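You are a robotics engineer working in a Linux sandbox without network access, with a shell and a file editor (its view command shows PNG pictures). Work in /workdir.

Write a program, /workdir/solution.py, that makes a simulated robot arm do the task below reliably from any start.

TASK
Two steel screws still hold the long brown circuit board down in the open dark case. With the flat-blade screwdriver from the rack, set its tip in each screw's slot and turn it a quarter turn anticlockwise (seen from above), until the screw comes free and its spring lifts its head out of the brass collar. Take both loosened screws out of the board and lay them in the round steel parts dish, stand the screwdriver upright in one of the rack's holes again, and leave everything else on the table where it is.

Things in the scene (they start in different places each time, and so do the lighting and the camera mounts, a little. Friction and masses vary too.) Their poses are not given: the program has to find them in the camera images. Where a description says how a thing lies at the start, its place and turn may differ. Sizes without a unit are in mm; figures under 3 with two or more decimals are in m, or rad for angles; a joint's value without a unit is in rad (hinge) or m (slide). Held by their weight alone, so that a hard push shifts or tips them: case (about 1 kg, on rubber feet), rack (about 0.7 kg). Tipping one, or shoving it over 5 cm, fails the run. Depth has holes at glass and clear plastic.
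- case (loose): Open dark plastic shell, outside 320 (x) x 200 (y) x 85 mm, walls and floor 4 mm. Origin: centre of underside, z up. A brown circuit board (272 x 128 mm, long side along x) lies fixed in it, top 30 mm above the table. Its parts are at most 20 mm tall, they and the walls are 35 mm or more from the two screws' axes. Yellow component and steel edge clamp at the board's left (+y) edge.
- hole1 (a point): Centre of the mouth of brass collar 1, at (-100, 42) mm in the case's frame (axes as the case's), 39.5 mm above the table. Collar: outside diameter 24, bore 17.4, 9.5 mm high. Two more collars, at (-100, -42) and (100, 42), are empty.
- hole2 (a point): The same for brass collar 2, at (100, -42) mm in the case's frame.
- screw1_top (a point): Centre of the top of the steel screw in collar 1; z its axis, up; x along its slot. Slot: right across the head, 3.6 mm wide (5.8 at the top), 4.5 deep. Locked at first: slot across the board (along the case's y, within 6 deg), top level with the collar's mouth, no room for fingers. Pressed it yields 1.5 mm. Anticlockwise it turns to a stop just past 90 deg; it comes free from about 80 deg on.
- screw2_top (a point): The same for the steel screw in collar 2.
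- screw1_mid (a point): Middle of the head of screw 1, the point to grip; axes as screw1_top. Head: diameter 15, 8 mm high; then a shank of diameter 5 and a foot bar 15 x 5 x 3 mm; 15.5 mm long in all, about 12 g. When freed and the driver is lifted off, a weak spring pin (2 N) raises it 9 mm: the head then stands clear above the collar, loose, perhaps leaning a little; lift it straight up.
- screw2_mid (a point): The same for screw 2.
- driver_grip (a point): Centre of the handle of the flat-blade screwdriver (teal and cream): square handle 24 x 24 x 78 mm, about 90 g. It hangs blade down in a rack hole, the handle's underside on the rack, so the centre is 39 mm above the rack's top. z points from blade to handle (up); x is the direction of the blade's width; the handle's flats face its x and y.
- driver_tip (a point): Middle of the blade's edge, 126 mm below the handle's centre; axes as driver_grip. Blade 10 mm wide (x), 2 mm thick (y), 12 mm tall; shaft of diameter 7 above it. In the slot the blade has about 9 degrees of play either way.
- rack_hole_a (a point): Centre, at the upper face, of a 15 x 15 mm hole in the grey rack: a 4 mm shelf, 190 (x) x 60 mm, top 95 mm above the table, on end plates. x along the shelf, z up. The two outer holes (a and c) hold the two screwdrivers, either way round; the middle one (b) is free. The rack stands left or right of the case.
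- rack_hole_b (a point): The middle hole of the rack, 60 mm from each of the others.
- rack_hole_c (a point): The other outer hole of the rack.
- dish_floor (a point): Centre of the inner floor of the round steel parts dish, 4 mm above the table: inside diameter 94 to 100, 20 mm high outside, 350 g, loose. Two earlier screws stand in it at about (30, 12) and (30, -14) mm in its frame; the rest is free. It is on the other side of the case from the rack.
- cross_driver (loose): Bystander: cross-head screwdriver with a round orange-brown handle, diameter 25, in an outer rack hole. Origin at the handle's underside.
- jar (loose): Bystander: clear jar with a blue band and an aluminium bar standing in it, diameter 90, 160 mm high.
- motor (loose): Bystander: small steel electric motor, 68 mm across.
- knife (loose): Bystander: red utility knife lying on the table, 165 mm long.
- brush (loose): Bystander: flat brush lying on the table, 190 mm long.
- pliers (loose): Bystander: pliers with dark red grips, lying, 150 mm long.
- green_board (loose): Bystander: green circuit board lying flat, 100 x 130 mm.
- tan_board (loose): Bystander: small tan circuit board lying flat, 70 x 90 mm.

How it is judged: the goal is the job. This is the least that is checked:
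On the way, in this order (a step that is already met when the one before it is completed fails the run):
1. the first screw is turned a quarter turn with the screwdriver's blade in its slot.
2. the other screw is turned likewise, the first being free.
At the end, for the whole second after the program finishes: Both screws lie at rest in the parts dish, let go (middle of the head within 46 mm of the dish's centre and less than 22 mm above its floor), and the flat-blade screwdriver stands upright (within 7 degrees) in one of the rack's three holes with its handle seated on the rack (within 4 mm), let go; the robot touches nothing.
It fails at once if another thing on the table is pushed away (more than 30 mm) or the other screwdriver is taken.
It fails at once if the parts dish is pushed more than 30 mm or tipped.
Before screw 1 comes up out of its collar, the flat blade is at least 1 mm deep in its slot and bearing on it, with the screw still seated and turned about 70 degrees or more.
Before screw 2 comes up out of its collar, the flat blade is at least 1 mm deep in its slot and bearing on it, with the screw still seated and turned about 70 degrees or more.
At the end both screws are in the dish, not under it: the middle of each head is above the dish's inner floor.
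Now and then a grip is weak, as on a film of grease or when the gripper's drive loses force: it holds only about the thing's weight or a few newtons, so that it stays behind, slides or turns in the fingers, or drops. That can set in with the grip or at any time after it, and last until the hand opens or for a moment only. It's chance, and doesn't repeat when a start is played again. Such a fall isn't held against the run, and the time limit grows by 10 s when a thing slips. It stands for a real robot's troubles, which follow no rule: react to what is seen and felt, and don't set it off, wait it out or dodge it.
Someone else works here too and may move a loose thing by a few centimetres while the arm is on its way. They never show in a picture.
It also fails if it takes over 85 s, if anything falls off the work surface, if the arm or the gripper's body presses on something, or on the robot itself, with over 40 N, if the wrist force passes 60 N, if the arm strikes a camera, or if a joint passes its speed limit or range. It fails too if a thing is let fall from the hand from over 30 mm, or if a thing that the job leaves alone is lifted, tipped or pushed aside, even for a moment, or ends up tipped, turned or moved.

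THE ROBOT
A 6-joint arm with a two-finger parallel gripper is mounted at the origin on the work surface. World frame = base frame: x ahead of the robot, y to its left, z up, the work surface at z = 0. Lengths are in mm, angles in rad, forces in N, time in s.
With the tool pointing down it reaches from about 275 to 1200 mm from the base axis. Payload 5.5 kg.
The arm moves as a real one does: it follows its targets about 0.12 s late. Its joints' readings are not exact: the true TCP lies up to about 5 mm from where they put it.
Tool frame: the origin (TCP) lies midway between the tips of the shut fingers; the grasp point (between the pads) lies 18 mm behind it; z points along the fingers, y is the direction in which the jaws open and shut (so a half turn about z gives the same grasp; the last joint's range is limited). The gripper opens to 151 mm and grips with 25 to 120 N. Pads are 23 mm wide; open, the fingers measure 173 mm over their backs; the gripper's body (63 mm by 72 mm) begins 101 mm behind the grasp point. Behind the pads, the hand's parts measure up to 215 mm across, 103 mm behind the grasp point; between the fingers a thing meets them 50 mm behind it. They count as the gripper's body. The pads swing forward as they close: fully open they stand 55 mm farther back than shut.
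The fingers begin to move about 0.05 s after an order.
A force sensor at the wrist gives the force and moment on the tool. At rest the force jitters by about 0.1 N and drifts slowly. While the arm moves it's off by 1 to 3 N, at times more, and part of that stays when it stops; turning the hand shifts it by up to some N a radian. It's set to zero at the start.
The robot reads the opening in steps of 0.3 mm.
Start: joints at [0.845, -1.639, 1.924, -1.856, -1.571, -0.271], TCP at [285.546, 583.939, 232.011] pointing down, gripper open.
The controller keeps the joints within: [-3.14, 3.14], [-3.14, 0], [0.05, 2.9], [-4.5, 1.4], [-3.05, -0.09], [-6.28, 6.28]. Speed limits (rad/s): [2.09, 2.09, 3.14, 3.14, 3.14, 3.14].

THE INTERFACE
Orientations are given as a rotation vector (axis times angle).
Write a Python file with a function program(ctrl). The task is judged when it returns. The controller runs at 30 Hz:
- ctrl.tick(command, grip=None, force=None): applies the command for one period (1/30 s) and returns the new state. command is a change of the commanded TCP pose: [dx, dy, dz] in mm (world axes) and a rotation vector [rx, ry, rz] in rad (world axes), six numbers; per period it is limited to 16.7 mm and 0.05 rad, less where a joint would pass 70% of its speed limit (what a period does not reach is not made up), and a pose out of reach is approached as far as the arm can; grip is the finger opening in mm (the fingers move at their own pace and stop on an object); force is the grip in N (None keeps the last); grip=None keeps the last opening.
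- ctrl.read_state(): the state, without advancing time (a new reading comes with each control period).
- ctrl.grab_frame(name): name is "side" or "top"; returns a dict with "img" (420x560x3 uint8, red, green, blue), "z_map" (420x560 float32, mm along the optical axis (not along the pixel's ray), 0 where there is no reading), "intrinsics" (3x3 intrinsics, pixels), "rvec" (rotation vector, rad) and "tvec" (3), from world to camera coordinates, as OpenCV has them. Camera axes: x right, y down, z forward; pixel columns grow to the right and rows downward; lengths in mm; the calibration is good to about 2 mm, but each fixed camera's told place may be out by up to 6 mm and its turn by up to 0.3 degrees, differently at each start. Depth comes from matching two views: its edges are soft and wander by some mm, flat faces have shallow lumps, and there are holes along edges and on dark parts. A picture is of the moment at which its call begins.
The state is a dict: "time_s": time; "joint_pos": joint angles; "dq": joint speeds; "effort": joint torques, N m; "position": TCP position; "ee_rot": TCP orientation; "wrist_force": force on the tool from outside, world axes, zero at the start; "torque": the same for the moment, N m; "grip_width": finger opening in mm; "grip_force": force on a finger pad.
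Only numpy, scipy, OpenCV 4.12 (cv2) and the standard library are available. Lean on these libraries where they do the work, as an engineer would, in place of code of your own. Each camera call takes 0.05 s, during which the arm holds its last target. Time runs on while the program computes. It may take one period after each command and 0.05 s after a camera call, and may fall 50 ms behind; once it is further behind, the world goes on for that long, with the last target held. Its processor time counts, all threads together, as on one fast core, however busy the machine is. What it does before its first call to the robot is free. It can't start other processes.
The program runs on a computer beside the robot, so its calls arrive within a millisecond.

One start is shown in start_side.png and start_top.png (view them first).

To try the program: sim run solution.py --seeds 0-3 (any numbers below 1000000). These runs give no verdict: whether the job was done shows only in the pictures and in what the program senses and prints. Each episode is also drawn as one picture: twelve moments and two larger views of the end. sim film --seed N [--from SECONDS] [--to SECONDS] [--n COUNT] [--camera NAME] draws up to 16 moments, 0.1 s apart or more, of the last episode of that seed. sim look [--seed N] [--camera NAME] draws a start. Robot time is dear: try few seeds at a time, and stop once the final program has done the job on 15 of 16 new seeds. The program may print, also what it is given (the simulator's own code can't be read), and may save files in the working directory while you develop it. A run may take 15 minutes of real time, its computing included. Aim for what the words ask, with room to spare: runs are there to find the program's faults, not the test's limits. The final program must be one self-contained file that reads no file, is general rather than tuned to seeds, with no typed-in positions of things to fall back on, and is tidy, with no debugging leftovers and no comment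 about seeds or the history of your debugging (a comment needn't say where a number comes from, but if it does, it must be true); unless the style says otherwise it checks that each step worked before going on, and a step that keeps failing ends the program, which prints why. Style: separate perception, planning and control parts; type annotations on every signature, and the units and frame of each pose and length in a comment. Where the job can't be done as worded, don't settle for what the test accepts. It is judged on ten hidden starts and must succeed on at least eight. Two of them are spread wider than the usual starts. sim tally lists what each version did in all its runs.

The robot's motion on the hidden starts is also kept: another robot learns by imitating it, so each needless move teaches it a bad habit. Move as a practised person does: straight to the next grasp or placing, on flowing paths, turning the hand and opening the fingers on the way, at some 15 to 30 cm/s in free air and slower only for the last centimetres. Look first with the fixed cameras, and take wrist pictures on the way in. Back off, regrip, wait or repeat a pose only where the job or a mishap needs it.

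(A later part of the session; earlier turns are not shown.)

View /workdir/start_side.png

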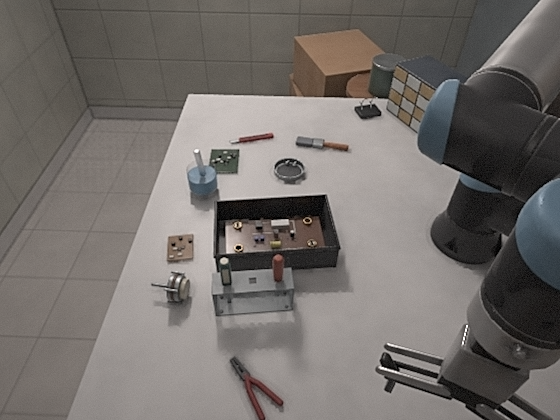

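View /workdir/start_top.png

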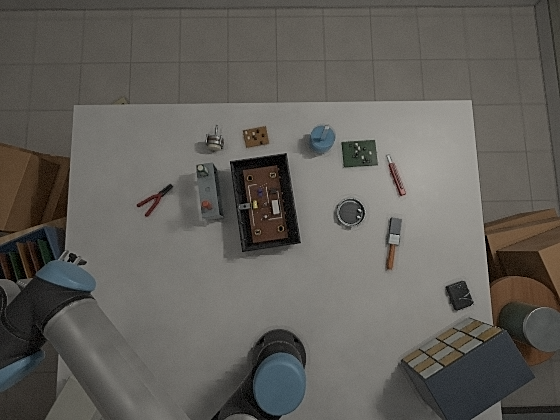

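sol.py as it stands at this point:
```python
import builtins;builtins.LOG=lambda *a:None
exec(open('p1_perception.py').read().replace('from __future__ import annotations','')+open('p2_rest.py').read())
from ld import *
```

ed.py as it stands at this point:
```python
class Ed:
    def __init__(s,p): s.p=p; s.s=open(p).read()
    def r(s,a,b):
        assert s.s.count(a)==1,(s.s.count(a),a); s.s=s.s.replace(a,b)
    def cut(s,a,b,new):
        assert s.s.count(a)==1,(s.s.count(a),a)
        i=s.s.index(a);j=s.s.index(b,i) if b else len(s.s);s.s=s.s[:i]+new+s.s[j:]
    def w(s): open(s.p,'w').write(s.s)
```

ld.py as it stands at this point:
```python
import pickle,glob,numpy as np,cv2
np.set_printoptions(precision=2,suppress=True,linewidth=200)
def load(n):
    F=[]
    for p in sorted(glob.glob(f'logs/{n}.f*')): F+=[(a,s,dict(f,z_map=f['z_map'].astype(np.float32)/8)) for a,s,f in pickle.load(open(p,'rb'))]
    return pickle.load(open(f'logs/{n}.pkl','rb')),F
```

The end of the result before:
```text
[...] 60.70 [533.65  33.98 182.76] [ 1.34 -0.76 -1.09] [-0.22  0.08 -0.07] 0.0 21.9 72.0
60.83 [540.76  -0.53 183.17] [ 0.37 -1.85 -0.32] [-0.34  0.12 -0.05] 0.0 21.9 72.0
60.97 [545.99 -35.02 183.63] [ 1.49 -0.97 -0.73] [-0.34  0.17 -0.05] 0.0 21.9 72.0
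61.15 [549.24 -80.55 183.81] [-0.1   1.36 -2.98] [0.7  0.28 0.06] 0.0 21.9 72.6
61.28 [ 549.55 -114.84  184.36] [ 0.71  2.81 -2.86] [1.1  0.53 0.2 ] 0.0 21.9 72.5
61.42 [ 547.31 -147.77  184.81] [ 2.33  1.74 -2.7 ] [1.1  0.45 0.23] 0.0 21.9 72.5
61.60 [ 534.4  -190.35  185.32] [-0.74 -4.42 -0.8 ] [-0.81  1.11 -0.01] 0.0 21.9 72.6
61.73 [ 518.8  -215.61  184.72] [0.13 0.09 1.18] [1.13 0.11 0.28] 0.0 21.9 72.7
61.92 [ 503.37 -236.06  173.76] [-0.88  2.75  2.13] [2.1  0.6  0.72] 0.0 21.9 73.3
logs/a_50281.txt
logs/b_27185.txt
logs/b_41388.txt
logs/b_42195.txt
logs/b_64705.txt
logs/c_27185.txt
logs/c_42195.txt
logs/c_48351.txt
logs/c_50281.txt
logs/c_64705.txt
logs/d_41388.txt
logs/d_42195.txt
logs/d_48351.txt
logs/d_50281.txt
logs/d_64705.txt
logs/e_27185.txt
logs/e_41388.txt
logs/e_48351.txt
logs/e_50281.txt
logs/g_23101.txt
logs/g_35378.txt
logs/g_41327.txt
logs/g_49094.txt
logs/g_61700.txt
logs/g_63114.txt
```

```bash
cd /workdir && cat > drift.py <<'EOF'
from ld import *
import sys
for n in sys.argv[1:]:
    S=pickle.load(open(f'logs/{n}.pkl','rb'))
    P=np.array([s[0]['position'] for s in S]);C=P[0]+np.cumsum([s[1][:3] for s in S],0);t=np.array([s[0]['time_s'] for s in S])
    print(n)
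    for i in range(0,len(S)-4,20): print('%.2f'%t[i],P[i+4],C[i]-P[i+4],S[i][0]['wrist_force'],S[i][0]['joint_pos'])
EOF
python3 drift.py g_61700 | sed -n '1,95p'
```

```text
g_61700
0.18 [286.02 582.54 231.98] [-0.44  1.27  0.02] [ 0.05 -0.03 -0.03] [ 0.84 -1.64  1.92 -1.86 -1.57 -0.27]
0.85 [329.03 446.63 228.96] [-2.19  6.17  0.02] [ 0.17  0.3  -0.24] [ 0.68 -1.77  2.04 -1.84 -1.57 -0.32]
1.52 [379.1  287.72 225.23] [-2.21  6.13  0.09] [ 1.02 -0.42  0.49] [ 0.35 -1.94  2.16 -1.8  -1.57 -0.47]
2.18 [429.13 128.89 221.54] [-2.19  6.03  0.1 ] [-0.04  0.46 -0.24] [-0.03 -2.02  2.22 -1.77 -1.57 -0.68]
2.90 [482.87 -41.93 217.6 ] [-2.12  6.    0.1 ] [ 0.34 -0.16 -0.55] [-0.4  -1.97  2.19 -1.8  -1.57 -0.85]
3.62 [ 540.1  -223.94  213.44] [-5.55 17.16  0.32] [-0.05  0.35  0.17] [-0.65 -1.8   2.09 -1.86 -1.57 -0.92]
4.38 [ 549.89 -267.    147.92] [-0.19  0.05  2.98] [ 0.2  -0.4  -1.96] [-0.74 -1.67  2.07 -1.98 -1.57 -0.92]
5.10 [ 550.89 -267.55  116.93] [-0.24  0.16 -0.34] [ 0.63 -0.33  0.92] [-0.74 -1.62  2.13 -2.08 -1.57 -0.92]
5.77 [ 550.7  -267.4   191.77] [-0.05  0.01 -5.51] [ 0.36 -1.18 -1.35] [-0.74 -1.66  2.08 -1.98 -1.57 -0.92]
6.43 [ 531.91 -154.04  237.56] [ 0.96 -6.53  0.08] [ 0.33 -1.49  0.04] [-0.65 -1.79  2.04 -1.82 -1.57 -0.49]
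7.15 [502.52  22.64 237.54] [ 0.93 -6.47  0.09] [ 0.29 -1.66 -1.5 ] [-0.37 -1.9   2.12 -1.79 -1.57  0.52]
7.87 [474.02 193.55 221.88] [ 0.87 -5.75 11.21] [ 0.09 -2.99  0.  ] [-0.02 -1.91  2.12 -1.79 -1.57  1.61]
8.63 [472.96 193.94 148.29] [ 0.2  -0.    0.43] [-0.72 -1.72 -1.26] [ 0.04 -1.85  2.24 -1.96 -1.57  1.8 ]
9.30 [473.69 193.97 142.06] [-0.39 -0.06 -0.78] [-1.72 -2.43  7.45] [ 0.04 -1.84  2.25 -1.99 -1.57  1.8 ]
9.97 [475.91 193.42 143.79] [ 0.16 -0.02  0.44] [-1.08 -1.92 -0.48] [ 0.04 -1.84  2.25 -1.98 -1.57  1.79]
10.63 [474.33 193.73 146.38] [ 0.76 -0.2   0.14] [-0.85 -1.75 -0.64] [ 0.04 -1.84  2.25 -1.98 -1.57  1.79]
11.30 [472.26 194.18 142.03] [-0.6   0.   -0.57] [ 0.36 -2.91  2.21] [ 0.04 -1.84  2.25 -1.98 -1.57  1.8 ]
11.97 [472.1  194.12 146.68] [-0.14  0.01 -0.05] [-0.77 -2.45  0.08] [ 0.04 -1.84  2.25 -1.98 -1.57  1.93]
12.63 [472.83 194.05 146.78] [-0.18 -0.04 -0.15] [-1.92 -1.9   1.61] [ 0.04 -1.84  2.25 -1.98 -1.57  2.69]
13.30 [473.82 193.98 145.94] [-0.7  -0.04 -0.96] [-2.   -1.3   7.94] [ 0.04 -1.84  2.25 -1.98 -1.57  3.35]
13.97 [476.48 193.47 146.11] [-0.53 -0.08 -0.91] [-4.77 -0.82 12.  ] [ 0.04 -1.84  2.24 -1.98 -1.57  3.36]
14.63 [470.92 194.46 146.42] [-0.72 -0.02 -0.95] [-0.25 -1.36  8.98] [ 0.04 -1.85  2.25 -1.98 -1.57  3.37]
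15.30 [471.61 195.76 146.71] [-0.11 -0.1  -0.08] [-1.76 -1.93  1.76] [ 0.05 -1.84  2.25 -1.98 -1.57  2.94]
15.97 [473.36 197.42 146.65] [-0.06 -0.09 -0.02] [-1.6  -2.65  1.74] [ 0.05 -1.84  2.25 -1.98 -1.57  2.17]
16.63 [474.18 198.01 141.86] [-0.35 -0.07 -0.28] [-1.12 -2.04  1.12] [ 0.05 -1.83  2.25 -1.99 -1.57  1.8 ]
17.30 [472.6  191.26 146.36] [0.1  0.25 0.27] [-0.72 -2.18 -1.25] [ 0.04 -1.84  2.25 -1.98 -1.57  1.8 ]
17.97 [472.7  190.92 142.47] [-0.17 -0.1  -0.9 ] [-2.71 -1.29  9.74] [ 0.04 -1.84  2.26 -1.99 -1.57  1.79]
18.63 [476.57 197.34 144.57] [0.21 0.01 0.46] [-1.15 -1.78 -0.6 ] [ 0.05 -1.83  2.24 -1.98 -1.57  1.8 ]
19.30 [476.32 197.3  145.88] [ 0.23  0.15 -0.08] [-1.18 -2.03  0.2 ] [ 0.05 -1.83  2.24 -1.99 -1.57  1.8 ]
19.97 [470.62 190.9  143.64] [-0.51 -0.16 -0.01] [ 2.1  -1.12  0.62] [ 0.04 -1.85  2.26 -1.98 -1.57  1.79]
20.63 [472.37 190.69 146.47] [-0.6   0.13  0.14] [ 0.02 -2.05 -0.42] [ 0.04 -1.85  2.25 -1.98 -1.57  1.79]
21.30 [475.57 190.17 141.9 ] [-0.38 -0.14 -0.71] [-1.76 -1.1   5.87] [ 0.03 -1.84  2.25 -1.99 -1.57  1.79]
21.97 [471.5  197.71 146.3 ] [-0.18 -0.05  0.33] [-0.36 -2.18 -0.84] [ 0.04 -1.84  2.25 -1.98 -1.57  1.8 ]
22.63 [472.72 198.18 142.68] [-0.26 -0.02 -0.91] [-0.17 -2.44  6.86] [ 0.05 -1.84  2.25 -1.99 -1.57  1.8 ]
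23.30 [473.07 198.09 146.75] [-0.21 -0.01 -0.12] [-0.63 -1.94 -0.83] [ 0.05 -1.84  2.25 -1.98 -1.57  2.12]
23.97 [473.76 197.96 146.82] [-0.2  -0.03 -0.19] [-1.98 -0.78  2.33] [ 0.05 -1.84  2.24 -1.98 -1.57  2.89]
24.63 [474.22 197.81 146.47] [-0.36  0.02 -0.68] [-2.67 -1.5   9.21] [ 0.05 -1.84  2.24 -1.98 -1.57  3.37]
25.30 [472.95 190.27 146.39] [-0.54 -0.21 -0.85] [-1.82  1.62  9.62] [ 0.03 -1.84  2.25 -1.98 -1.57  3.36]
25.97 [477.39 197.32 146.13] [-0.57 -0.04 -0.83] [-0.93 -0.29  7.61] [ 0.05 -1.83  2.24 -1.98 -1.57  3.37]
26.63 [470.13 190.71 145.9 ] [-0.65 -0.11 -0.91] [-0.94  0.58  8.14] [ 0.04 -1.85  2.25 -1.98 -1.57  3.36]
27.30 [475.86 189.52 145.99] [-0.54 -0.04 -0.85] [-3.12 -1.    9.6 ] [ 0.03 -1.84  2.25 -1.98 -1.57  3.36]
27.97 [471.48 198.34 145.8 ] [-0.56  0.07 -0.7 ] [-1.76 -2.17  5.45] [ 0.05 -1.84  2.25 -1.98 -1.57  3.37]
28.63 [471.32 197.12 255.97] [-0.38  1.2  -4.79] [-1.99 -0.08 -0.76] [ 0.05 -1.89  2.13 -1.81 -1.57  3.38]
29.30 [495.    60.11 305.18] [-1.21  6.14 -1.16] [-2.65 -0.07 -0.62] [-0.17 -1.94  2.04 -1.67 -1.57  3.3 ]
30.02 [ 524.97 -113.06  339.82] [-1.22  6.08 -1.22] [-1.23  0.39 -0.38] [-0.49 -1.89  1.94 -1.62 -1.57  3.22]
30.73 [ 551.41 -265.79  337.66] [-0.17 -0.12  5.87] [-1.68 -1.86  1.33] [-0.72 -1.75  1.81 -1.62 -1.57  3.23]
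31.50 [ 551.44 -267.5   272.78] [ 0.06 -0.18  1.44] [-1.29 -0.37 -0.32] [-0.74 -1.72  1.92 -1.77 -1.57  3.24]
32.22 [ 549.25 -263.77  245.89] [ 0.03 -0.04  0.49] [-1.07 -0.31 -0.36] [-0.74 -1.73  1.98 -1.84 -1.57  3.24]
32.88 [ 549.05 -263.55  215.92] [ 0.08 -0.09  0.81] [-1.32  0.46 -0.68] [-0.74 -1.71  2.01 -1.88 -1.57  3.24]
33.55 [ 549.06 -263.53  199.34] [ 0.07 -0.11  0.79] [-1.62 -0.02 -0.13] [-0.74 -1.7   2.04 -1.92 -1.57  3.24]
34.22 [ 549.29 -263.71  174.  ] [-0.16  0.06  3.37] [-1.84 -0.38  0.33] [-0.74 -1.69  2.06 -1.95 -1.57  3.24]
34.88 [ 549.04 -263.55  130.38] [ 0.09 -0.09  0.76] [-1.2   0.02 -0.67] [-0.74 -1.65  2.12 -2.05 -1.57  3.24]
35.55 [ 549.04 -263.53  118.69] [ 0.09 -0.12  0.36] [-1.15  0.06 -0.38] [-0.74 -1.64  2.14 -2.08 -1.57  3.24]
36.22 [ 550.21 -264.83  125.49] [-0.16  0.16 -1.69] [-1.86  0.37 -0.09] [-0.74 -1.64  2.14 -2.08 -1.57  3.24]
36.93 [ 550.28 -265.74  122.26] [ 0.07 -0.06  0.49] [-1.47 -0.24  0.37] [-0.74 -1.64  2.12 -2.05 -1.57  3.24]
37.65 [ 549.9  -265.38  133.03] [ 0.45 -0.43 -4.74] [-1.04 -0.26 -1.52] [-0.74 -1.63  2.13 -2.07 -1.57  3.24]
38.32 [ 543.64 -225.57  240.23] [ 0.97 -6.76  0.34] [-1.02 -2.58  1.83] [-0.72 -1.72  1.99 -1.84 -1.57  3.28]
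39.03 [513.69 -50.44 240.08] [ 0.71 -5.63  0.36] [ 0.1  -3.53 -0.53] [-0.5  -1.87  2.09 -1.79 -1.57  3.84]
39.75 [484.76 122.02 238.19] [ 0.94 -6.36  0.08] [-0.67  0.85 -0.22] [-0.18 -1.92  2.13 -1.78 -1.57  4.51]
40.52 [472.65 192.09 167.47] [0.2  0.22 2.04] [-0.41  0.25 -1.16] [ 0.04 -1.87  2.2  -1.91 -1.57  4.93]
41.18 [472.65 191.2  146.59] [-0.03 -0.03  0.28] [-0.    0.07 -0.51] [ 0.04 -1.85  2.25 -1.97 -1.57  4.93]
41.85 [474.5  190.83 149.31] [-0.23  0.02  0.33] [-0.53  0.14 -0.23] [ 0.04 -1.85  2.25 -1.97 -1.57  4.93]
42.52 [474.96 190.62 146.83] [ 0.05 -0.02 -0.73] [-2.24 -0.17  8.16] [ 0.03 -1.84  2.25 -1.98 -1.57  4.93]
43.18 [470.68 191.47 146.04] [-0.41  0.06  0.05] [ 2.57 -0.73 -0.23] [ 0.04 -1.85  2.25 -1.97 -1.57  4.93]
43.85 [470.96 191.36 149.61] [-0.07  0.01  0.03] [-0.15  0.14 -0.94] [ 0.04 -1.85  2.25 -1.97 -1.57  4.98]
44.52 [471.64 191.32 149.53] [ 0.11 -0.05  0.11] [-0.19 -0.31 -0.33] [ 0.04 -1.85  2.25 -1.97 -1.57  5.71]
45.18 [470.64 143.09 149.09] [ 1.91 47.77 -0.25] [0.42 1.56 2.74] [-0.08 -1.89  2.27 -1.96 -1.53  6.28]
45.85 [472.64 141.5  148.89] [ 2.45 49.06 -0.62] [-3.74  3.89 10.47] [-0.12 -1.9   2.28 -1.95 -1.52  6.28]
46.52 [469.   141.98 148.79] [ 1.57 49.46 -1.27] [2.35 2.89 9.52] [-0.12 -1.91  2.29 -1.95 -1.52  6.28]
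47.18 [469.4  142.97 150.04] [ 1.92 49.51 -0.4 ] [3.81 1.73 0.19] [-0.11 -1.89  2.27 -1.93 -1.52  5.97]
47.85 [470.73 144.84 150.07] [ 1.88 49.43 -0.44] [3.4  2.44 0.76] [-0.09 -1.86  2.24 -1.91 -1.54  5.23]
48.52 [471.6  145.71 149.27] [ 1.69 49.47 -1.02] [2.62 3.4  8.37] [-0.06 -1.84  2.23 -1.91 -1.57  4.77]
49.18 [469.38 137.97 146.63] [ 2.18 49.46  0.03] [1.9  4.08 0.64] [-0.08 -1.85  2.24 -1.91 -1.57  4.75]
49.85 [470.18 139.75 149.54] [ 2.07 48.87  0.1 ] [ 0.54  2.04 -1.31] [-0.08 -1.85  2.24 -1.9  -1.57  4.75]
50.52 [473.9  144.69 145.28] [ 2.12 49.82 -0.76] [-0.85 -0.14  4.54] [-0.06 -1.84  2.24 -1.91 -1.57  4.76]
51.18 [467.51 138.53 149.42] [ 1.73 49.61 -0.19] [ 1.19 -0.51  0.04] [-0.07 -1.85  2.24 -1.9  -1.57  4.75]
51.85 [469.52 139.43 145.49] [ 2.05 49.78 -1.  ] [0.04 0.51 8.57] [-0.08 -1.85  2.24 -1.91 -1.57  4.75]
52.52 [472.02 137.88 146.72] [ 2.5  49.38  0.19] [-0.82  3.33  0.11] [-0.08 -1.85  2.24 -1.91 -1.57  4.75]
53.18 [470.67 140.47 149.52] [ 3.   48.91  0.11] [-0.62  1.64 -0.73] [-0.08 -1.85  2.24 -1.91 -1.57  4.75]
53.85 [470.14 145.5  145.49] [ 1.92 49.82 -0.22] [ 2.34 -0.4   0.16] [-0.06 -1.85  2.24 -1.91 -1.57  4.77]
54.52 [470.04 145.5  149.71] [ 2.44 49.79 -0.07] [ 0.64 -0.15 -1.07] [-0.07 -1.85  2.24 -1.9  -1.56  4.86]
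55.18 [470.06 145.43 149.49] [ 2.84 49.76  0.15] [-1.27 -0.06  1.16] [-0.1  -1.87  2.26 -1.92 -1.53  5.59]
55.85 [469.99 143.94 147.7 ] [ 3.18 51.25  0.34] [-3.6   0.42  2.49] [-0.11 -1.9   2.28 -1.95 -1.52  6.27]
56.52 [469.38 143.04 148.98] [ 3.61 53.07  0.57] [-2.1   0.86 -3.36] [-0.11 -1.9   2.28 -1.95 -1.51  6.28]
57.18 [468.77 135.5  148.58] [ 3.18 52.18 -0.01] [0.1  4.14 1.29] [-0.13 -1.91  2.29 -1.95 -1.51  6.26]
57.85 [472.35 141.64 146.56] [ 3.44 52.76  0.39] [-3.44 -3.24  1.3 ] [-0.12 -1.9   2.28 -1.96 -1.51  6.28]
58.52 [470.97 142.38 142.25] [ 3.34 52.75  0.41] [-2.9  -3.45  0.84] [-0.12 -1.9   2.29 -1.96 -1.51  6.28]
59.18 [470.99 142.22 142.09] [ 2.64 52.92 -0.2 ] [-1.38 -3.57  3.18] [-0.12 -1.88  2.28 -1.95 -1.52  6.  ]
59.85 [471.85  88.19 175.21] [ 0.93 53.3  -2.04] [ 0.3  -0.35 -2.5 ] [-0.23 -1.91  2.27 -1.89 -1.53  5.62]
60.57 [533.65  33.98 182.76] [ 7.45 78.59 -0.02] [2.38 3.04 0.34] [-0.26 -1.85  2.19 -1.9  -1.51  6.24]
61.28 [ 547.31 -147.77  184.81] [ 81.29 193.52  -0.08] [ 0.71  2.81 -2.86] [-0.68 -1.83  2.18 -1.92 -1.37  6.28]
62.05 [ 501.56 -237.09  171.53] [172.89 259.33  -5.4 ] [-0.82  6.41  6.12] [-1.03 -1.87  2.28 -1.97 -1.22  6.28]
62.72 [ 489.5  -268.07  298.45] [174.65 265.92  -3.93] [ 0.74 -0.5  -0.5 ] [-1.05 -1.93  2.1  -1.73 -1.22  6.24]
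63.43 [ 428.36 -424.34  361.6 ] [174.75 266.26  -1.03] [ 0.78 -1.73 -0.44] [-1.24 -1.74  1.79 -1.43 -1.28  5.71]
```

```bash
cd /workdir && cat > ev.py <<'EOF'
from sol import *
import glob,re
for p in sorted(glob.glob('logs/[bdeg]_*.txt')):
    n=p[5:-4];S=pickle.load(open(f'logs/{n}.pkl','rb'));t=np.array([s[0]['time_s'] for s in S]);P=np.array([s[0]['position'] for s in S])
    at=lambda x:P[np.argmin(abs(t-x))]
    out=[];off=None;zs=[]
    for l in open(p):
        w=l.split()
        if len(w)<2: continue
        if w[1]=='offset' and 'None' not in l: off=float(re.findall(r'-?\d+\.\d*',l)[3]);zs.append(off)
        if w[1]=='GRIP': g=at(float(w[0]))[2];og=off;out.append('G')
        if w[1] in('SEATED','PECK'): out.append('%s %.1f/%.1f'%(w[1][0],at(float(w[0]))[2]-g+8,at(float(w[0]))[2]-g+8+off-og))
        if w[1]=='RACKED': out.append('R %.1f'%(at(float(w[0]))[2]-g+8))
    print(n,' '.join(out[:14]),'| z off med %.1f sd %.1f'%(np.median(zs),np.std(zs)))
EOF
python3 ev.py
cat > v1.py <<'EOF'
from sol import *
T=[]
for nm,ts in (('g_61700',(3.65,4.3,4.92,7.38,7.93,8.18)),('g_23101',(4.67,5.29,7.53,18.74,19.29,19.51))):
  S,F=load(nm);sc=Scene(F[0][2],F[1][2]);R=[]
  for x in ts:
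    n,st,f=min((a for a in F if a[0]=='side'),key=lambda a:abs(a[1]['time_s']-x));v=sc.view('side',f)
    p=np.array(st['position'])+np.array([2,5,0] if nm=='g_61700' else [9,0,0])
    def crop(p,n,m):
      u=v.camera.project(p);return cv2.resize(cv2.getRectSubPix(v.colour.astype(np.uint8),(n,m),(float(u[0]),float(u[1]))),(260,260*m//n),interpolation=cv2.INTER_CUBIC)
    R.append(np.vstack([crop(p+[0,0,320],65,55),crop(p+[0,0,0],44,50)]))
  T.append(np.hstack(R))
cv2.imwrite('pics/a.png',(np.vstack(T)[...,::-1]*1.3).clip(0,255).astype(np.uint8))
EOF
python3 v1.py
```

View /workdir/pics/a.png

```text
b_27185 G R 14.8 G S 33.1/34.0 S 34.0/33.5 R 8.6 | z off med 0.6 sd 0.4
b_41388 G S 32.9/34.5 S 33.6/33.4 R 7.9 | z off med -0.1 sd 0.7
b_42195 G R -5.8 G S 33.6/33.1 S 34.2/33.4 R 8.0 | z off med -0.8 sd 0.5
b_64705 G R -5.9 G S 33.0/33.2 S 33.8/33.7 R 7.9 | z off med 0.6 sd 0.4
d_41388 G S 32.8/34.3 R 60.2 G S 33.5/34.6 R 7.9 | z off med -0.1 sd 0.7
d_42195 G S 33.5/32.7 S 34.2/32.3 R 8.0 | z off med -0.8 sd 0.6
d_48351 G | z off med 1.1 sd 0.4
d_50281 G R 2.8 G R 7.9 G S 33.3/34.0 S 34.1/33.8 R 8.0 | z off med -0.6 sd 0.5
d_64705 G S 33.2/33.2 S 33.8/33.2 R 8.0 | z off med 0.8 sd 0.4
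e_27185 G P 37.6/37.9 P 37.2/37.5 P 37.6/37.8 S 33.2/33.5 S 34.0/33.8 R 8.0 | z off med 0.5 sd 0.5
e_41388 G S 32.5/34.3 S 33.2/33.3 R 7.8 | z off med -0.0 sd 0.7
e_48351 G S 33.3/34.3 S 32.6/32.9 R 6.0 | z off med 1.0 sd 0.4
e_50281 G S 33.3/33.9 S 34.2/34.3 R 7.5 | z off med -0.6 sd 0.5
g_23101 G R 8.0 G P 38.6/42.7 P 36.6/40.6 P 36.6/40.7 P 37.7/41.7 P 35.6/39.6 P 36.7/40.7 P 32.7/36.8 P 33.0/37.0 P 33.0/37.1 P 33.1/37.2 P 33.1/37.1 | z off med 2.4 sd 1.3
g_35378 G R 4.1 G S 33.4/35.0 S 33.9/34.6 R 8.0 | z off med 0.2 sd 0.7
g_41327 G S 33.1/33.9 S 33.9/34.0 R 8.0 | z off med 1.1 sd 0.3
g_49094 G S 33.6/34.2 S 34.3/34.2 R 8.0 | z off med 0.0 sd 0.3
g_61700 G P 33.2/37.1 P 33.3/37.2 P 33.4/37.3 P 37.3/41.2 P 37.2/41.1 P 37.3/41.2 P 33.2/37.0 P 33.2/37.0 P 33.2/37.1 P 33.3/37.2 P 33.2/37.1 P 33.5/37.4 P 37.3/41.2 | z off med 0.2 sd 2.9
g_63114 G S 33.3/33.5 S 34.0/33.4 R 8.0 | z off med 1.7 sd 0.4
```

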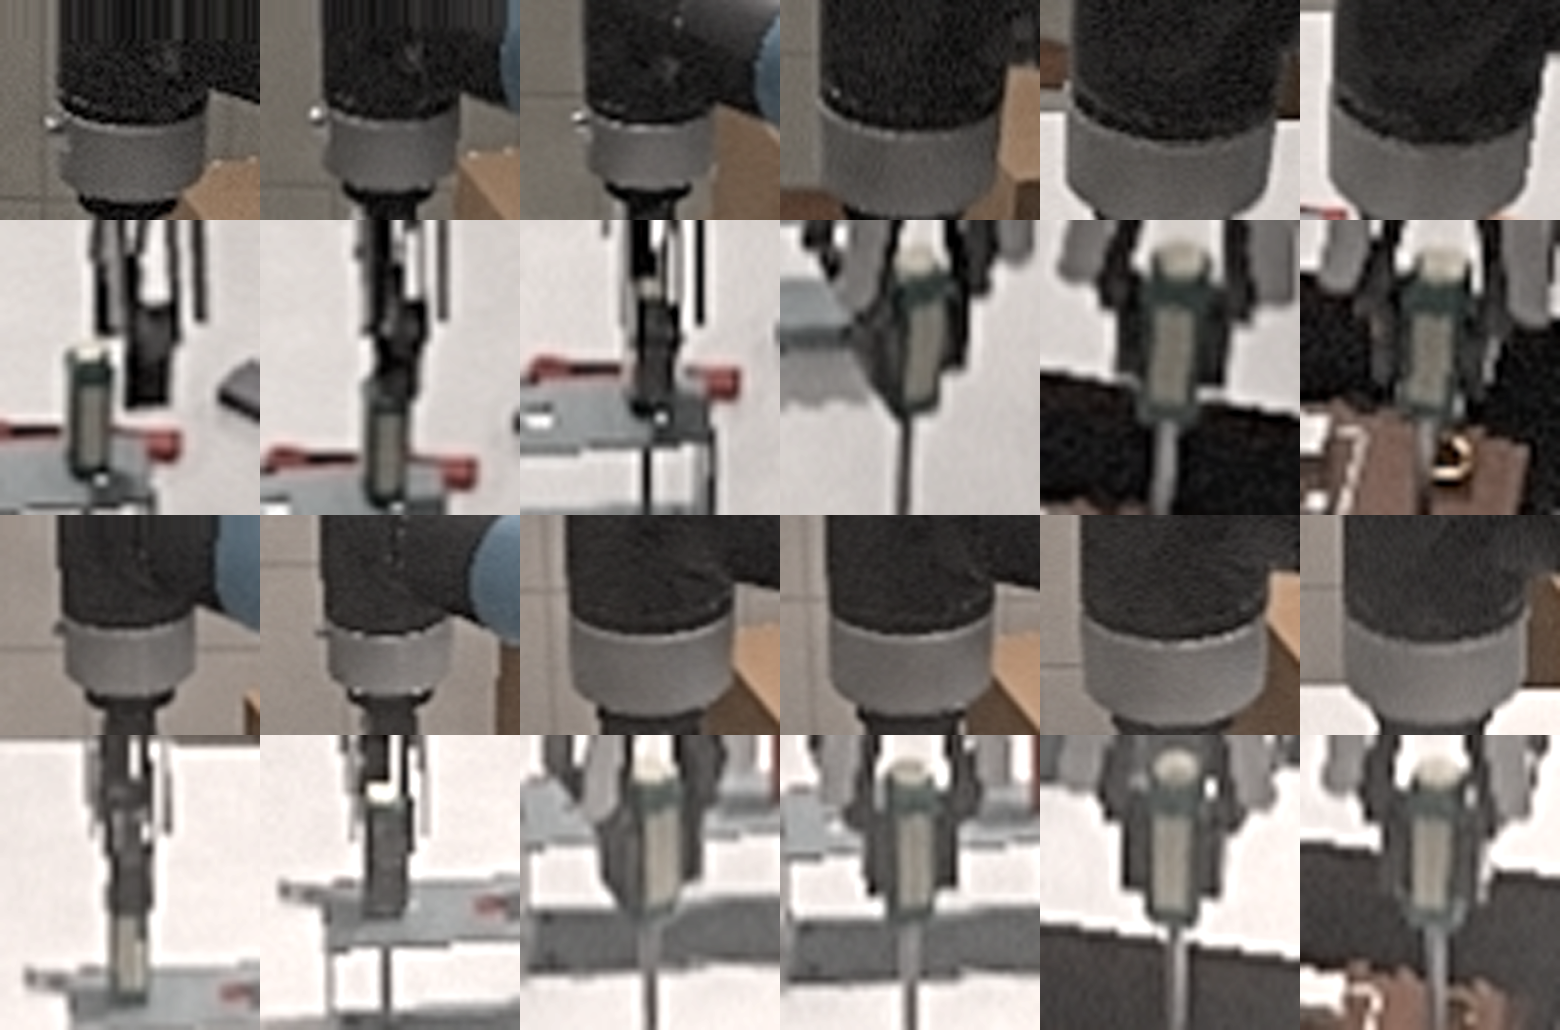

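```bash
cd /workdir && cat > v2.py <<'EOF'
from sol import *
for nm,t1 in (('g_61700',9),('g_23101',20),('g_63114',9),('g_35378',9)):
  S,F=load(nm);sc=Scene(F[0][2],F[1][2]);print(nm,sc.cameras['side'].centre)
  t=np.array([s[0]['time_s'] for s in S]);P=np.array([s[0]['position'] for s in S])
  for n,st,f in F:
    if n!='side' or st['time_s']>t1: continue
    v=sc.view('side',f);p=np.array(st['position']);sc.update_offset(v,p)
    i=max(np.argmin(abs(t-st['time_s'])),1)
    print('%.2f'%st['time_s'],p,sc.offset,'vel',(P[i]-P[i-1])/(t[i]-t[i-1]),'dt %.3f'%(t[i+1]-t[i]))
for p in sorted(glob.glob('logs/[dg]_*.txt')):
  S,F=load(p[5:-4]);sc=Scene(F[0][2],F[1][2])
  for v in (sc.first_side,sc.first_top):
    c=v.colour[(abs(v.height)<4)&(v.colour.max(-1)<250)];m=np.median(c,0);print(p[5:-4],m,np.median(c/c[:,1:2],0)*100,end='  ')
  print()
EOF
python3 v2.py
```

```text
g_61700 [515.72 813.77 915.45]
0.05 [285.52 583.95 232.03] [ 0.37  3.63 -2.47] vel [1.03 1.   0.29] dt 0.033
2.45 [439.14  97.11 220.79] [ 1.74  4.96 -2.27] vel [  75.51 -239.08   -4.67] dt 0.083
3.65 [ 529.15 -188.96  214.28] [ 3.15  6.78 -1.57] vel [  75.27 -239.63   -4.63] dt 0.083
4.30 [ 549.76 -266.98  175.71] [2.18 7.22 1.41] vel [   0.3     0.71 -129.6 ] dt 0.083
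4.92 [ 550.51 -267.25  117.54] [ 1.05  4.67 -1.4 ] vel [  0.51   0.24 -22.26] dt 0.083
6.73 [ 525.11 -112.96  237.61] [2.66 6.85 0.11] vel [-41.03 247.19  -0.25] dt 0.083
7.38 [498.42  47.32 237.54] [1.69 5.53 0.29] vel [-41.46 247.69  -0.17] dt 0.083
7.93 [476.59 179.61 234.93] [1.82 5.69 1.39] vel [-29.53 193.68 -43.68] dt 0.083
8.18 [473.4  196.35 196.49] [1.65 5.74 2.48] vel [  -8.86    2.38 -197.88] dt 0.083
g_23101 [512.38 796.54 926.42]
0.05 [285.57 583.92 232.02] [1.63 0.07 1.1 ] vel [ 0.32 -0.56  0.  ] dt 0.033
2.86 [471.2   19.91 218.62] [ 7.59 -0.68  0.93] vel [  77.81 -239.54   -5.93] dt 0.083
4.06 [ 558.82 -264.28  212.07] [ 9.71 -0.68  0.55] vel [  78.55 -239.     -4.9 ] dt 0.083
4.67 [ 580.77 -337.95  173.54] [11.09 -0.73  2.99] vel [  -0.12   -0.57 -130.44] dt 0.083
5.29 [ 579.23 -337.72  115.88] [11.41 -0.45  0.88] vel [  0.14   0.24 -21.63] dt 0.083
6.88 [ 562.85 -245.08  238.31] [ 9.7  -1.06  2.18] vel [-43.32 243.86  -0.44] dt 0.083
7.53 [534.55 -87.47 238.31] [ 8.42 -0.35  2.64] vel [-43.84 242.86   0.82] dt 0.083
8.24 [530.74 -66.11 296.14] [7.12 0.18 0.59] vel [  40.31 -230.23   80.3 ] dt 0.083
9.44 [ 578.54 -334.7   343.12] [7.12 0.18 0.59] vel [  12.94  -80.02 -148.27] dt 0.083
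9.96 [ 578.86 -337.94  277.58] [7.12 0.18 0.59] vel [ 1.01 -0.64 -2.22] dt 0.083
10.81 [ 578.45 -333.71  243.61] [7.12 0.18 0.59] vel [ 0.73 -0.12 -2.12] dt 0.083
15.93 [ 583.45 -338.88  132.83] [11.37 -0.68  0.3 ] vel [ 1.1  -2.19 20.61] dt 0.083
16.54 [ 578.99 -337.83  118.87] [12.29 -0.55  0.62] vel [ -0.78  -0.75 -25.42] dt 0.083
18.09 [ 563.62 -251.75  240.76] [ 9.68 -0.55  2.53] vel [-44.24 246.07   0.23] dt 0.083
18.74 [534.72 -91.85 240.77] [ 8.05 -0.49  2.49] vel [-44.92 245.54  -0.16] dt 0.083
19.29 [510.99  40.11 238.08] [ 7.38 -0.31  3.28] vel [-33.75 191.33 -45.09] dt 0.083
19.51 [507.98  56.9  206.05] [7.14 0.49 4.66] vel [  -8.75   15.6  -210.84] dt 0.083
g_63114 [488.96 801.57 934.34]
0.05 [285.55 583.93 231.99] [-0.28 -1.53  0.81] vel [ 0.86 -0.62 -0.13] dt 0.033
2.58 [400.91  61.05 219.1 ] [ 3.81 -1.71  1.99] vel [  53.16 -244.66   -6.7 ] dt 0.083
3.77 [ 465.26 -231.8   211.92] [ 7.84 -1.88  1.91] vel [  52.92 -243.54   -7.45] dt 0.083
4.46 [ 473.72 -307.38  172.14] [ 7.99 -1.29  2.22] vel [  -0.37   -0.16 -129.37] dt 0.083
5.04 [ 473.37 -307.74  116.94] [ 6.98 -2.05  1.87] vel [ -0.19   0.23 -27.16] dt 0.083
6.39 [ 472.25 -271.37  239.62] [ 6.98 -2.05  1.87] vel [-11.06 233.05  14.04] dt 0.083
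7.04 [ 465.4  -109.4   240.01] [ 6.49 -1.5   1.71] vel [-10.21 248.91   0.18] dt 0.083
7.59 [460.07  22.33 235.41] [ 4.75 -1.41  1.62] vel [ -5.45 170.26 -68.45] dt 0.083
7.84 [459.38  36.06 194.42] [ 4.96 -1.21  2.01] vel [  -2.99   15.98 -182.7 ] dt 0.083
g_35378 [513.47 830.81 934.29]
0.05 [285.53 583.96 232.  ] [-0.92  2.62 -0.73] vel [1.13 0.09 0.81] dt 0.033
1.07 [344.22 455.58 217.55] [-0.51  3.49 -0.57] vel [  88.71 -194.35  -22.78] dt 0.083
1.68 [371.07 394.82 174.71] [ 0.21  3.4  -0.25] vel [  -0.1    -0.6  -128.85] dt 0.083
2.27 [370.04 394.75 119.44] [ 0.94  3.36 -0.49] vel [ -0.88  -1.06 -27.49] dt 0.083
4.18 [369.73 395.01 133.64] [ 0.79  3.28 -0.01] vel [-0.61  0.54 25.17] dt 0.083
4.77 [369.51 394.9  119.19] [ 1.12  3.2  -0.53] vel [ -0.84   0.68 -25.85] dt 0.083
6.18 [376.05 362.85 239.83] [ 0.84  3.64 -0.67] vel [  26.51 -142.28    3.59] dt 0.083
6.83 [394.4  268.87 239.84] [ 1.85  4.24 -0.  ] vel [  29.03 -145.1     0.65] dt 0.083
7.38 [409.86 191.32 237.1 ] [2.13 4.19 0.56] vel [  24.19 -113.47  -46.25] dt 0.083
7.63 [411.6  180.56 198.85] [2.67 4.49 1.08] vel [  -6.77  -15.11 -194.02] dt 0.083
d_41388 [153. 148. 146.] [102.94 100.    98.53]  d_41388 [129. 125. 119.] [nan nan nan]  
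d_42195 [176. 172. 170.] [nan nan nan]  d_42195 [142. 140. 134.] [nan nan nan]  
d_48351 [186. 180. 177.] [103.31 100.    98.74]  d_48351 [131. 130. 125.] [nan nan nan]  
d_50281 [163. 157. 155.] [nan nan nan]  d_50281 [146. 144. 137.] [nan nan nan]  
d_64705 [145. 141. 139.] [103.16 100.    98.86]  d_64705 [148. 146. 141.] [nan nan nan]  
g_23101 [174. 168. 165.] [103.77 100.    98.2 ]  g_23101 [158. 155. 147.] [nan nan nan]  
g_35378 [152. 147. 145.] [nan nan nan]  g_35378 [138. 136. 132.] [nan nan nan]  
g_41327 [175. 169. 165.] [103.37 100.    97.42]  g_41327 [141. 139. 133.] [nan nan nan]  
g_49094 [162. 157. 154.] [103.6  100.    98.37]  g_49094 [144. 142. 136.] [nan nan nan]  
g_61700 [146. 141. 139.] [nan nan nan]  g_61700 [134. 133. 128.] [nan nan nan]  
g_63114 [163. 157. 153.] [nan nan nan]  g_63114 [136. 133. 127.] [nan nan nan]  
/workdir/v2.py:13: RuntimeWarning: divide by zero encountered in divide
  c=v.colour[(abs(v.height)<4)&(v.colour.max(-1)<250)];m=np.median(c,0);print(p[5:-4],m,np.median(c/c[:,1:2],0)*100,end='  ')
/workdir/v2.py:13: RuntimeWarning: invalid value encountered in divide
  c=v.colour[(abs(v.height)<4)&(v.colour.max(-1)<250)];m=np.median(c,0);print(p[5:-4],m,np.median(c/c[:,1:2],0)*100,end='  ')
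```

```bash
cd /workdir && cat > v3.py <<'EOF'
from sol import *
import re
def mp(view,centre,axis,normal,reach,step=.5):
    size = np.array(PANEL_SIZE) + [6.0, 12.0]
    x, y = grid(size, step)
    template = np.clip(np.minimum(PANEL_SIZE[0] / 2 - abs(x), PANEL_SIZE[1] / 2 - abs(y)) / 2, -1, 1)
    face, across = centre + HANDLE_HALF_WIDTH * normal, np.cross(normal, axis)
    im=view.rectify(view.colour, face, across, axis, size + 2 * np.array(reach), step)
    red, green, _ = cv2.split(im)
    ends = abs(y) > PANEL_SIZE[1] / 2 + 2
    te=correlate(np.log((green + 5) / (red + 5)), ends / ends.sum())
    ncc=cv2.matchTemplate(red, template.astype(np.float32), cv2.TM_CCOEFF_NORMED)
    i=np.unravel_index(np.argmax(ncc*np.clip(te/.04,0,1)),ncc.shape)
    return im,ncc[i],te[i],ncc.max(),te.flat[ncc.argmax()],peak(ncc)[0]*step
T=[]
for nm in ('g_23101','g_61700','g_63114','g_41327'):
  S,F=load(nm);sc=Scene(F[0][2],F[1][2])
  ts=[float(l.split()[0]) for l in open(f'logs/{nm}.txt') if ' panel ' in l][1:7]
  for x in ts:
    n,st,f=min((a for a in F if a[0]=='side'),key=lambda a:abs(a[1]['time_s']-x));v=sc.view('side',f);p=np.array(st['position']);sc.update_offset(v,p)
    yaw=Rotation.from_rotvec(st['ee_rot']).as_euler('ZYX')[0];c=p+sc.offset+[0,0,16]
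    nr=heading(yaw)*np.sign(heading(yaw)@(v.camera.centre-c))
    r=mp(v,c,DOWN,nr,(10,20));print(nm,x,'%.2f %.3f | %.2f %.3f'%r[1:5],r[5],'cos %.2f'%(nr[:2]@(v.camera.centre-c)[:2]/norm((v.camera.centre-c)[:2])));T.append(r[0])
while len(T)%12:T.append(T[0]*0)
cv2.imwrite('pics/a.png',cv2.resize((np.vstack([np.hstack(T[i:i+12]) for i in range(0,len(T),12)])[...,::-1]*1.4).clip(0,255).astype(np.uint8),None,fx=1.5,fy=1.5))
EOF
python3 v3.py
```

View /workdir/pics/a.png

```text
g_23101 7.53 0.85 0.023 | 0.86 0.022 [-0.5  -2.92] cos 0.89
g_23101 18.09 0.72 0.015 | 0.73 0.015 [-4.23 -1.93] cos 0.88
g_23101 18.74 0.82 0.029 | 0.82 0.029 [-0.9  -2.01] cos 0.99
g_23101 19.29 0.88 0.013 | 0.90 0.011 [ 0.97 -2.3 ] cos 0.99
g_23101 19.51 0.90 0.018 | 0.91 0.016 [ 0.71 -1.2 ] cos 0.98
g_23101 51.58 0.75 0.009 | 0.76 0.008 [-4.61 -2.63] cos 0.88
g_61700 7.38 0.71 0.059 | 0.71 0.059 [-1.53 -3.57] cos 0.90
g_61700 7.93 0.90 0.062 | 0.90 0.062 [ 0.37 -1.71] cos 1.00
g_61700 8.18 0.91 0.054 | 0.91 0.054 [ 0.51 -0.32] cos 0.99
g_61700 38.92 0.83 0.043 | 0.83 0.043 [1.72 3.14] cos 0.91
g_61700 39.57 0.82 0.102 | 0.82 0.102 [-0.27  2.47] cos 0.99
g_61700 40.12 0.89 0.077 | 0.89 0.077 [0.19 5.21] cos 1.00
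g_63114 7.59 0.82 0.073 | 0.82 0.073 [-1.24 -3.52] cos 0.97
g_63114 7.84 0.95 0.097 | 0.95 0.097 [ 0.24 -2.37] cos 0.98
g_63114 12.93 0.80 0.096 | 0.80 0.096 [-2.24 -3.72] cos 0.95
g_63114 13.18 0.92 0.079 | 0.92 0.079 [-1.03 -2.95] cos 1.00
g_63114 18.69 0.83 0.055 | 0.83 0.055 [-4.26 -4.54] cos 0.96
g_41327 5.23 0.95 0.111 | 0.95 0.111 [-0.14 -0.61] cos 0.87
g_41327 5.78 0.97 0.149 | 0.97 0.149 [ 0.66 -1.16] cos 1.00
g_41327 6.03 0.96 0.150 | 0.96 0.150 [ 2.43 -0.98] cos 0.99
g_41327 11.08 0.95 0.161 | 0.95 0.161 [ 1.03 -1.04] cos 1.00
g_41327 11.33 0.96 0.184 | 0.96 0.184 [ 1.63 -0.35] cos 0.97
g_41327 16.65 0.95 0.121 | 0.95 0.121 [ 1.06 -1.41] cos 1.00
```

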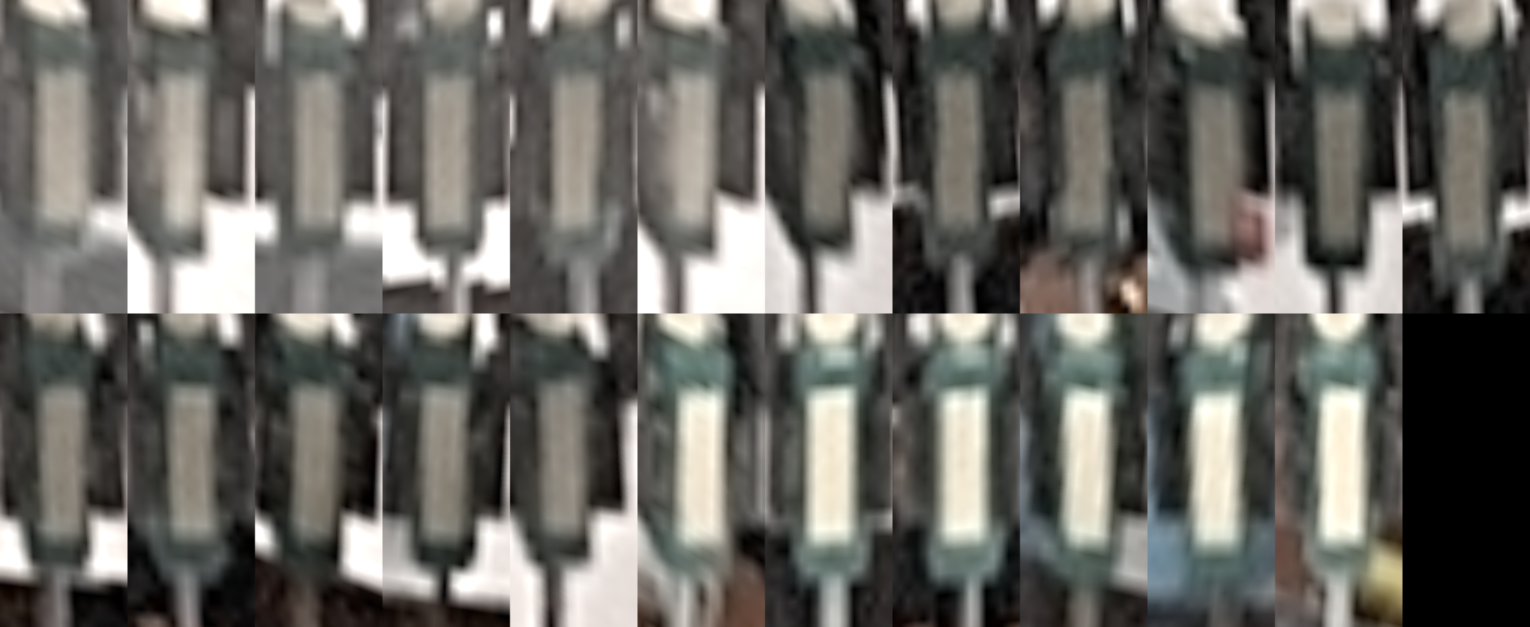

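```bash
cd /workdir && cat > fix2.py <<'EOF'
from ed import Ed
e=Ed('p1_perception.py')
e.r('''        table = points[np.abs(points[:, 2] + self.centre[2]) < 20]
''','''        on_table = np.abs(points[:, 2] + self.centre[2]) < 20
        red, green, _ = np.median(frame["img"][::3, ::3].reshape(-1, 3)[on_table], axis=0)
        self.tint = float(np.log(red / green))                   # of the light, on the grey table
        table = points[on_table]
''')
e.r('''    teal_ends = np.clip(correlate(np.log((green + 5) / (red + 5)), ends / ends.sum()) / 0.04, 0, 1)
''','''    teal = np.log((green + 5) / (red + 5)) + view.camera.tint
    teal_ends = np.clip((correlate(teal, ends / ends.sum()) - 0.01) / 0.035, 0, 1)
''')
e.w()
EOF
python3 fix2.py; cat > ev2.py <<'EOF'
from sol import *
import re
E=[]
for pth in sorted(glob.glob('logs/[bdeg]_*.txt')):
  nm=pth[5:-4];S,F=load(nm);sc=Scene(F[0][2],F[1][2]);t=np.array([s[0]['time_s'] for s in S]);P=np.array([s[0]['position'] for s in S])
  L=[l.split() for l in open(pth)]
  grips=[float(w[0]) for w in L if len(w)>1 and w[1]=='GRIP'];seats=[float(w[0]) for w in L if len(w)>1 and w[1]=='SEATED']
  if nm=='g_23101': seats=[27.09]
  if nm=='g_61700': seats=[9.27]
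  if nm in('e_27185',): continue
  zs=[];obs=[]
  for n,st,f in F:
    if n!='side':continue
    v=sc.view('side',f);p=np.array(st['position']);i=max(np.argmin(abs(t-st['time_s'])),1);vz=(P[i,2]-P[i-1,2])*30
    s=find_tcp(v,p+sc.offset)
    if s is None or norm(s-p)>20: continue
    sc.offset=s-p
    if abs(vz)<60: zs.append(sc.offset[2])
    obs.append((st['time_s'],v,st,sc.offset.copy(),np.median(zs)))
  for ts in seats:
    tg=max(g for g in grips if g<ts);zg=P[np.argmin(abs(t-tg)),2]
    turn=[float(w[0]) for w in L if len(w)>1 and w[1]=='turn' and ts<float(w[0])<ts+3]
    pe=P[np.argmin(abs(t-(turn[-1] if turn else ts)))]
    idx=int(np.argmin([norm(sc.screw(k)-pe[:2]) for k in(0,1)]));truth=sc.screw(idx)-pe[:2]
    o=[x for x in obs if x[0]<(ts if nm!='g_23101' else 20)][-2:];r=[]
    for _,v,st,off,zm in o:
      p=np.array(st['position']);yaw=Rotation.from_rotvec(st['ee_rot']).as_euler('ZYX')[0]
      c=np.r_[p[:2]+off[:2],p[2]-zg+134];h=find_upright_handle(v,c,yaw,45)
      r+=[off[:2]-truth,(h[:2]-p[:2]-truth) if h is not None else np.full(2,np.nan)]
    print(nm,idx,truth,'wrist',r[0],r[2],'handle',r[1],r[3]);E.append(r)
E=np.array(E);print(np.nanmean(E,0),np.nanstd(E,0))
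for w in (0,.3,.5,.7,1):
  x=(1-w)*E[:,2]+w*E[:,3];print(w,np.nanmean(x,0),np.nanstd(x,0),np.nanmax(abs(x),0))
EOF
python3 ev2.py
```

```text
b_27185 0 [3.73 8.8 ] wrist [-0.02 -0.42] [-0.13 -0.66] handle [-0.52 -1.84] [-0.81 -1.42]
b_27185 1 [5.36 9.28] wrist [-2.69 -0.79] [-1.66 -1.43] handle [-1.74 -0.99] [-2.11 -1.19]
b_41388 0 [2.87 6.21] wrist [ 0.19 -2.02] [-0.19 -1.5 ] handle [ 0.08 -0.89] [ 0.17 -1.69]
b_41388 1 [3.29 6.16] wrist [ 1.38 -1.27] [ 0.61 -0.78] handle [-0.73 -0.39] [-0.52 -0.12]
b_42195 0 [1.27 2.4 ] wrist [-0.67 -0.68] [-1.01 -0.58] handle [-1.21 -2.11] [-1.44 -1.5 ]
b_42195 1 [1.95 3.64] wrist [-1.86 -0.88] [-1.94 -0.79] handle [-1.11 -1.33] [-1.96 -0.96]
b_64705 0 [ 2.17 -0.55] wrist [ 0.98 -0.39] [ 0.61 -0.47] handle [-0.57 -0.92] [-0.48 -0.54]
b_64705 1 [ 3.01 -0.38] wrist [-0.21 -0.13] [0.46 0.47] handle [-0.06 -0.17] [-1.32 -0.68]
d_41388 0 [3.17 5.78] wrist [ 0.09 -0.83] [-0.36 -0.85] handle [ 0.   -0.99] [ 0.02 -1.73]
d_41388 1 [2.8  7.81] wrist [ 1.04 -2.71] [ 1.45 -2.84] handle [ 0.57 -0.21] [ 0.71 -0.99]
d_42195 0 [1.55 2.35] wrist [-1.38 -0.4 ] [-0.92 -0.63] handle [-1.53 -1.56] [-1.87 -1.37]
d_42195 1 [2.69 3.38] wrist [-1.27 -0.79] [-1.64 -1.14] handle [-2.07 -0.75] [-2.65 -0.44]
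d_50281 0 [1.91 3.41] wrist [ 1.11 -1.69] [ 0.17 -1.33] handle [ 0.36 -1.29] [-0.24 -1.04]
d_50281 1 [2.55 4.14] wrist [-1.1  -1.22] [-0.15 -1.85] handle [-0.43 -0.56] [-0.78 -0.74]
d_64705 0 [ 2.89 -1.17] wrist [-0.33  0.49] [-0.52  0.46] handle [-1.42 -1.21] [-1.1  -1.16]
d_64705 1 [ 4.32 -0.9 ] wrist [-2.59  0.75] [-1.19  1.08] handle [-1.29 -0.37] [-2.51 -1.21]
e_41388 0 [3.2  5.55] wrist [-0.71 -0.71] [-0.01 -0.43] handle [-0.02 -0.96] [-0.02 -2.34]
e_41388 1 [3.43 5.88] wrist [-0.03 -0.65] [-0.11 -0.9 ] handle [-0.23 -2.15] [-0.42 -0.58]
e_48351 0 [3.26 0.51] wrist [ 0.24 -0.28] [ 0.27 -0.66] handle [-1.08 -2.02] [-1.24 -1.93]
e_48351 1 [5.12 0.48] wrist [-1.66 -0.04] [-1.46 -0.51] handle [-1.37 -1.81] [-1.56 -2.24]
e_50281 0 [4.74 3.47] wrist [-1.95 -1.69] [-1.66 -1.92] handle [-1.78 -4.77] [-2.38 -4.55]
e_50281 1 [5.45 4.19] wrist [-3.86 -1.99] [-3.39 -1.45] handle [-1.49 -3.73] [-2.81 -4.1 ]
g_23101 0 [10.75 -4.51] wrist [-3.37  4.2 ] [-3.6  5. ] handle [-4.28 -2.04] [-4.27 -1.1 ]
g_35378 0 [1.31 6.39] wrist [ 0.82 -2.21] [ 1.37 -1.9 ] handle [ 0.01 -0.71] [ 0.29 -0.54]
g_35378 1 [2.19 6.07] wrist [ 2.18 -0.81] [ 1.47 -0.22] handle [0.57 0.72] [-0.38 -0.73]
g_41327 0 [4.04 0.53] wrist [-1.25 -0.97] [ 0.17 -0.74] handle [-1.88 -3.16] [-2.22 -2.57]
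g_41327 1 [4.15 1.09] wrist [-0.38 -0.16] [-0.09 -0.89] handle [-0.99 -2.46] [-1.54 -1.66]
g_49094 0 [ 3.5  10.31] wrist [ 1.16 -2.07] [ 1.59 -1.62] handle [ 0.16 -0.26] [ 0.14 -0.59]
g_49094 1 [ 4.13 11.11] wrist [ 1.3  -1.21] [ 1.26 -0.84] handle [-0.3  -0.55] [-0.14  0.26]
g_61700 0 [1.08 7.61] wrist [ 0.74 -1.92] [ 0.58 -1.87] handle [ 0.26 -3.85] [-0.02 -3.33]
g_63114 0 [ 7.24 -0.49] wrist [-2.49 -0.91] [-2.28 -0.72] handle [-1.44 -4.37] [-2.62 -3.41]
g_63114 1 [8.98 1.12] wrist [-4.06 -1.49] [-4.48 -0.94] handle [-1.54 -3.72] [-2.91 -3.3 ]
[[-0.65 -0.81]
 [-0.85 -1.61]
 [-0.52 -0.73]
 [-1.22 -1.55]] [[1.59 1.19]
 [0.99 1.33]
 [1.48 1.28]
 [1.17 1.14]]
0 [-0.52 -0.73] [1.48 1.28] [4.48 5.  ]
0.3 [-0.73 -0.98] [1.35 1.01] [4.01 3.17]
0.5 [-0.87 -1.14] [1.28 0.92] [3.94 3.24]
0.7 [-1.01 -1.3 ] [1.22 0.94] [4.07 3.76]
1 [-1.22 -1.55] [1.17 1.14] [4.27 4.55]
```

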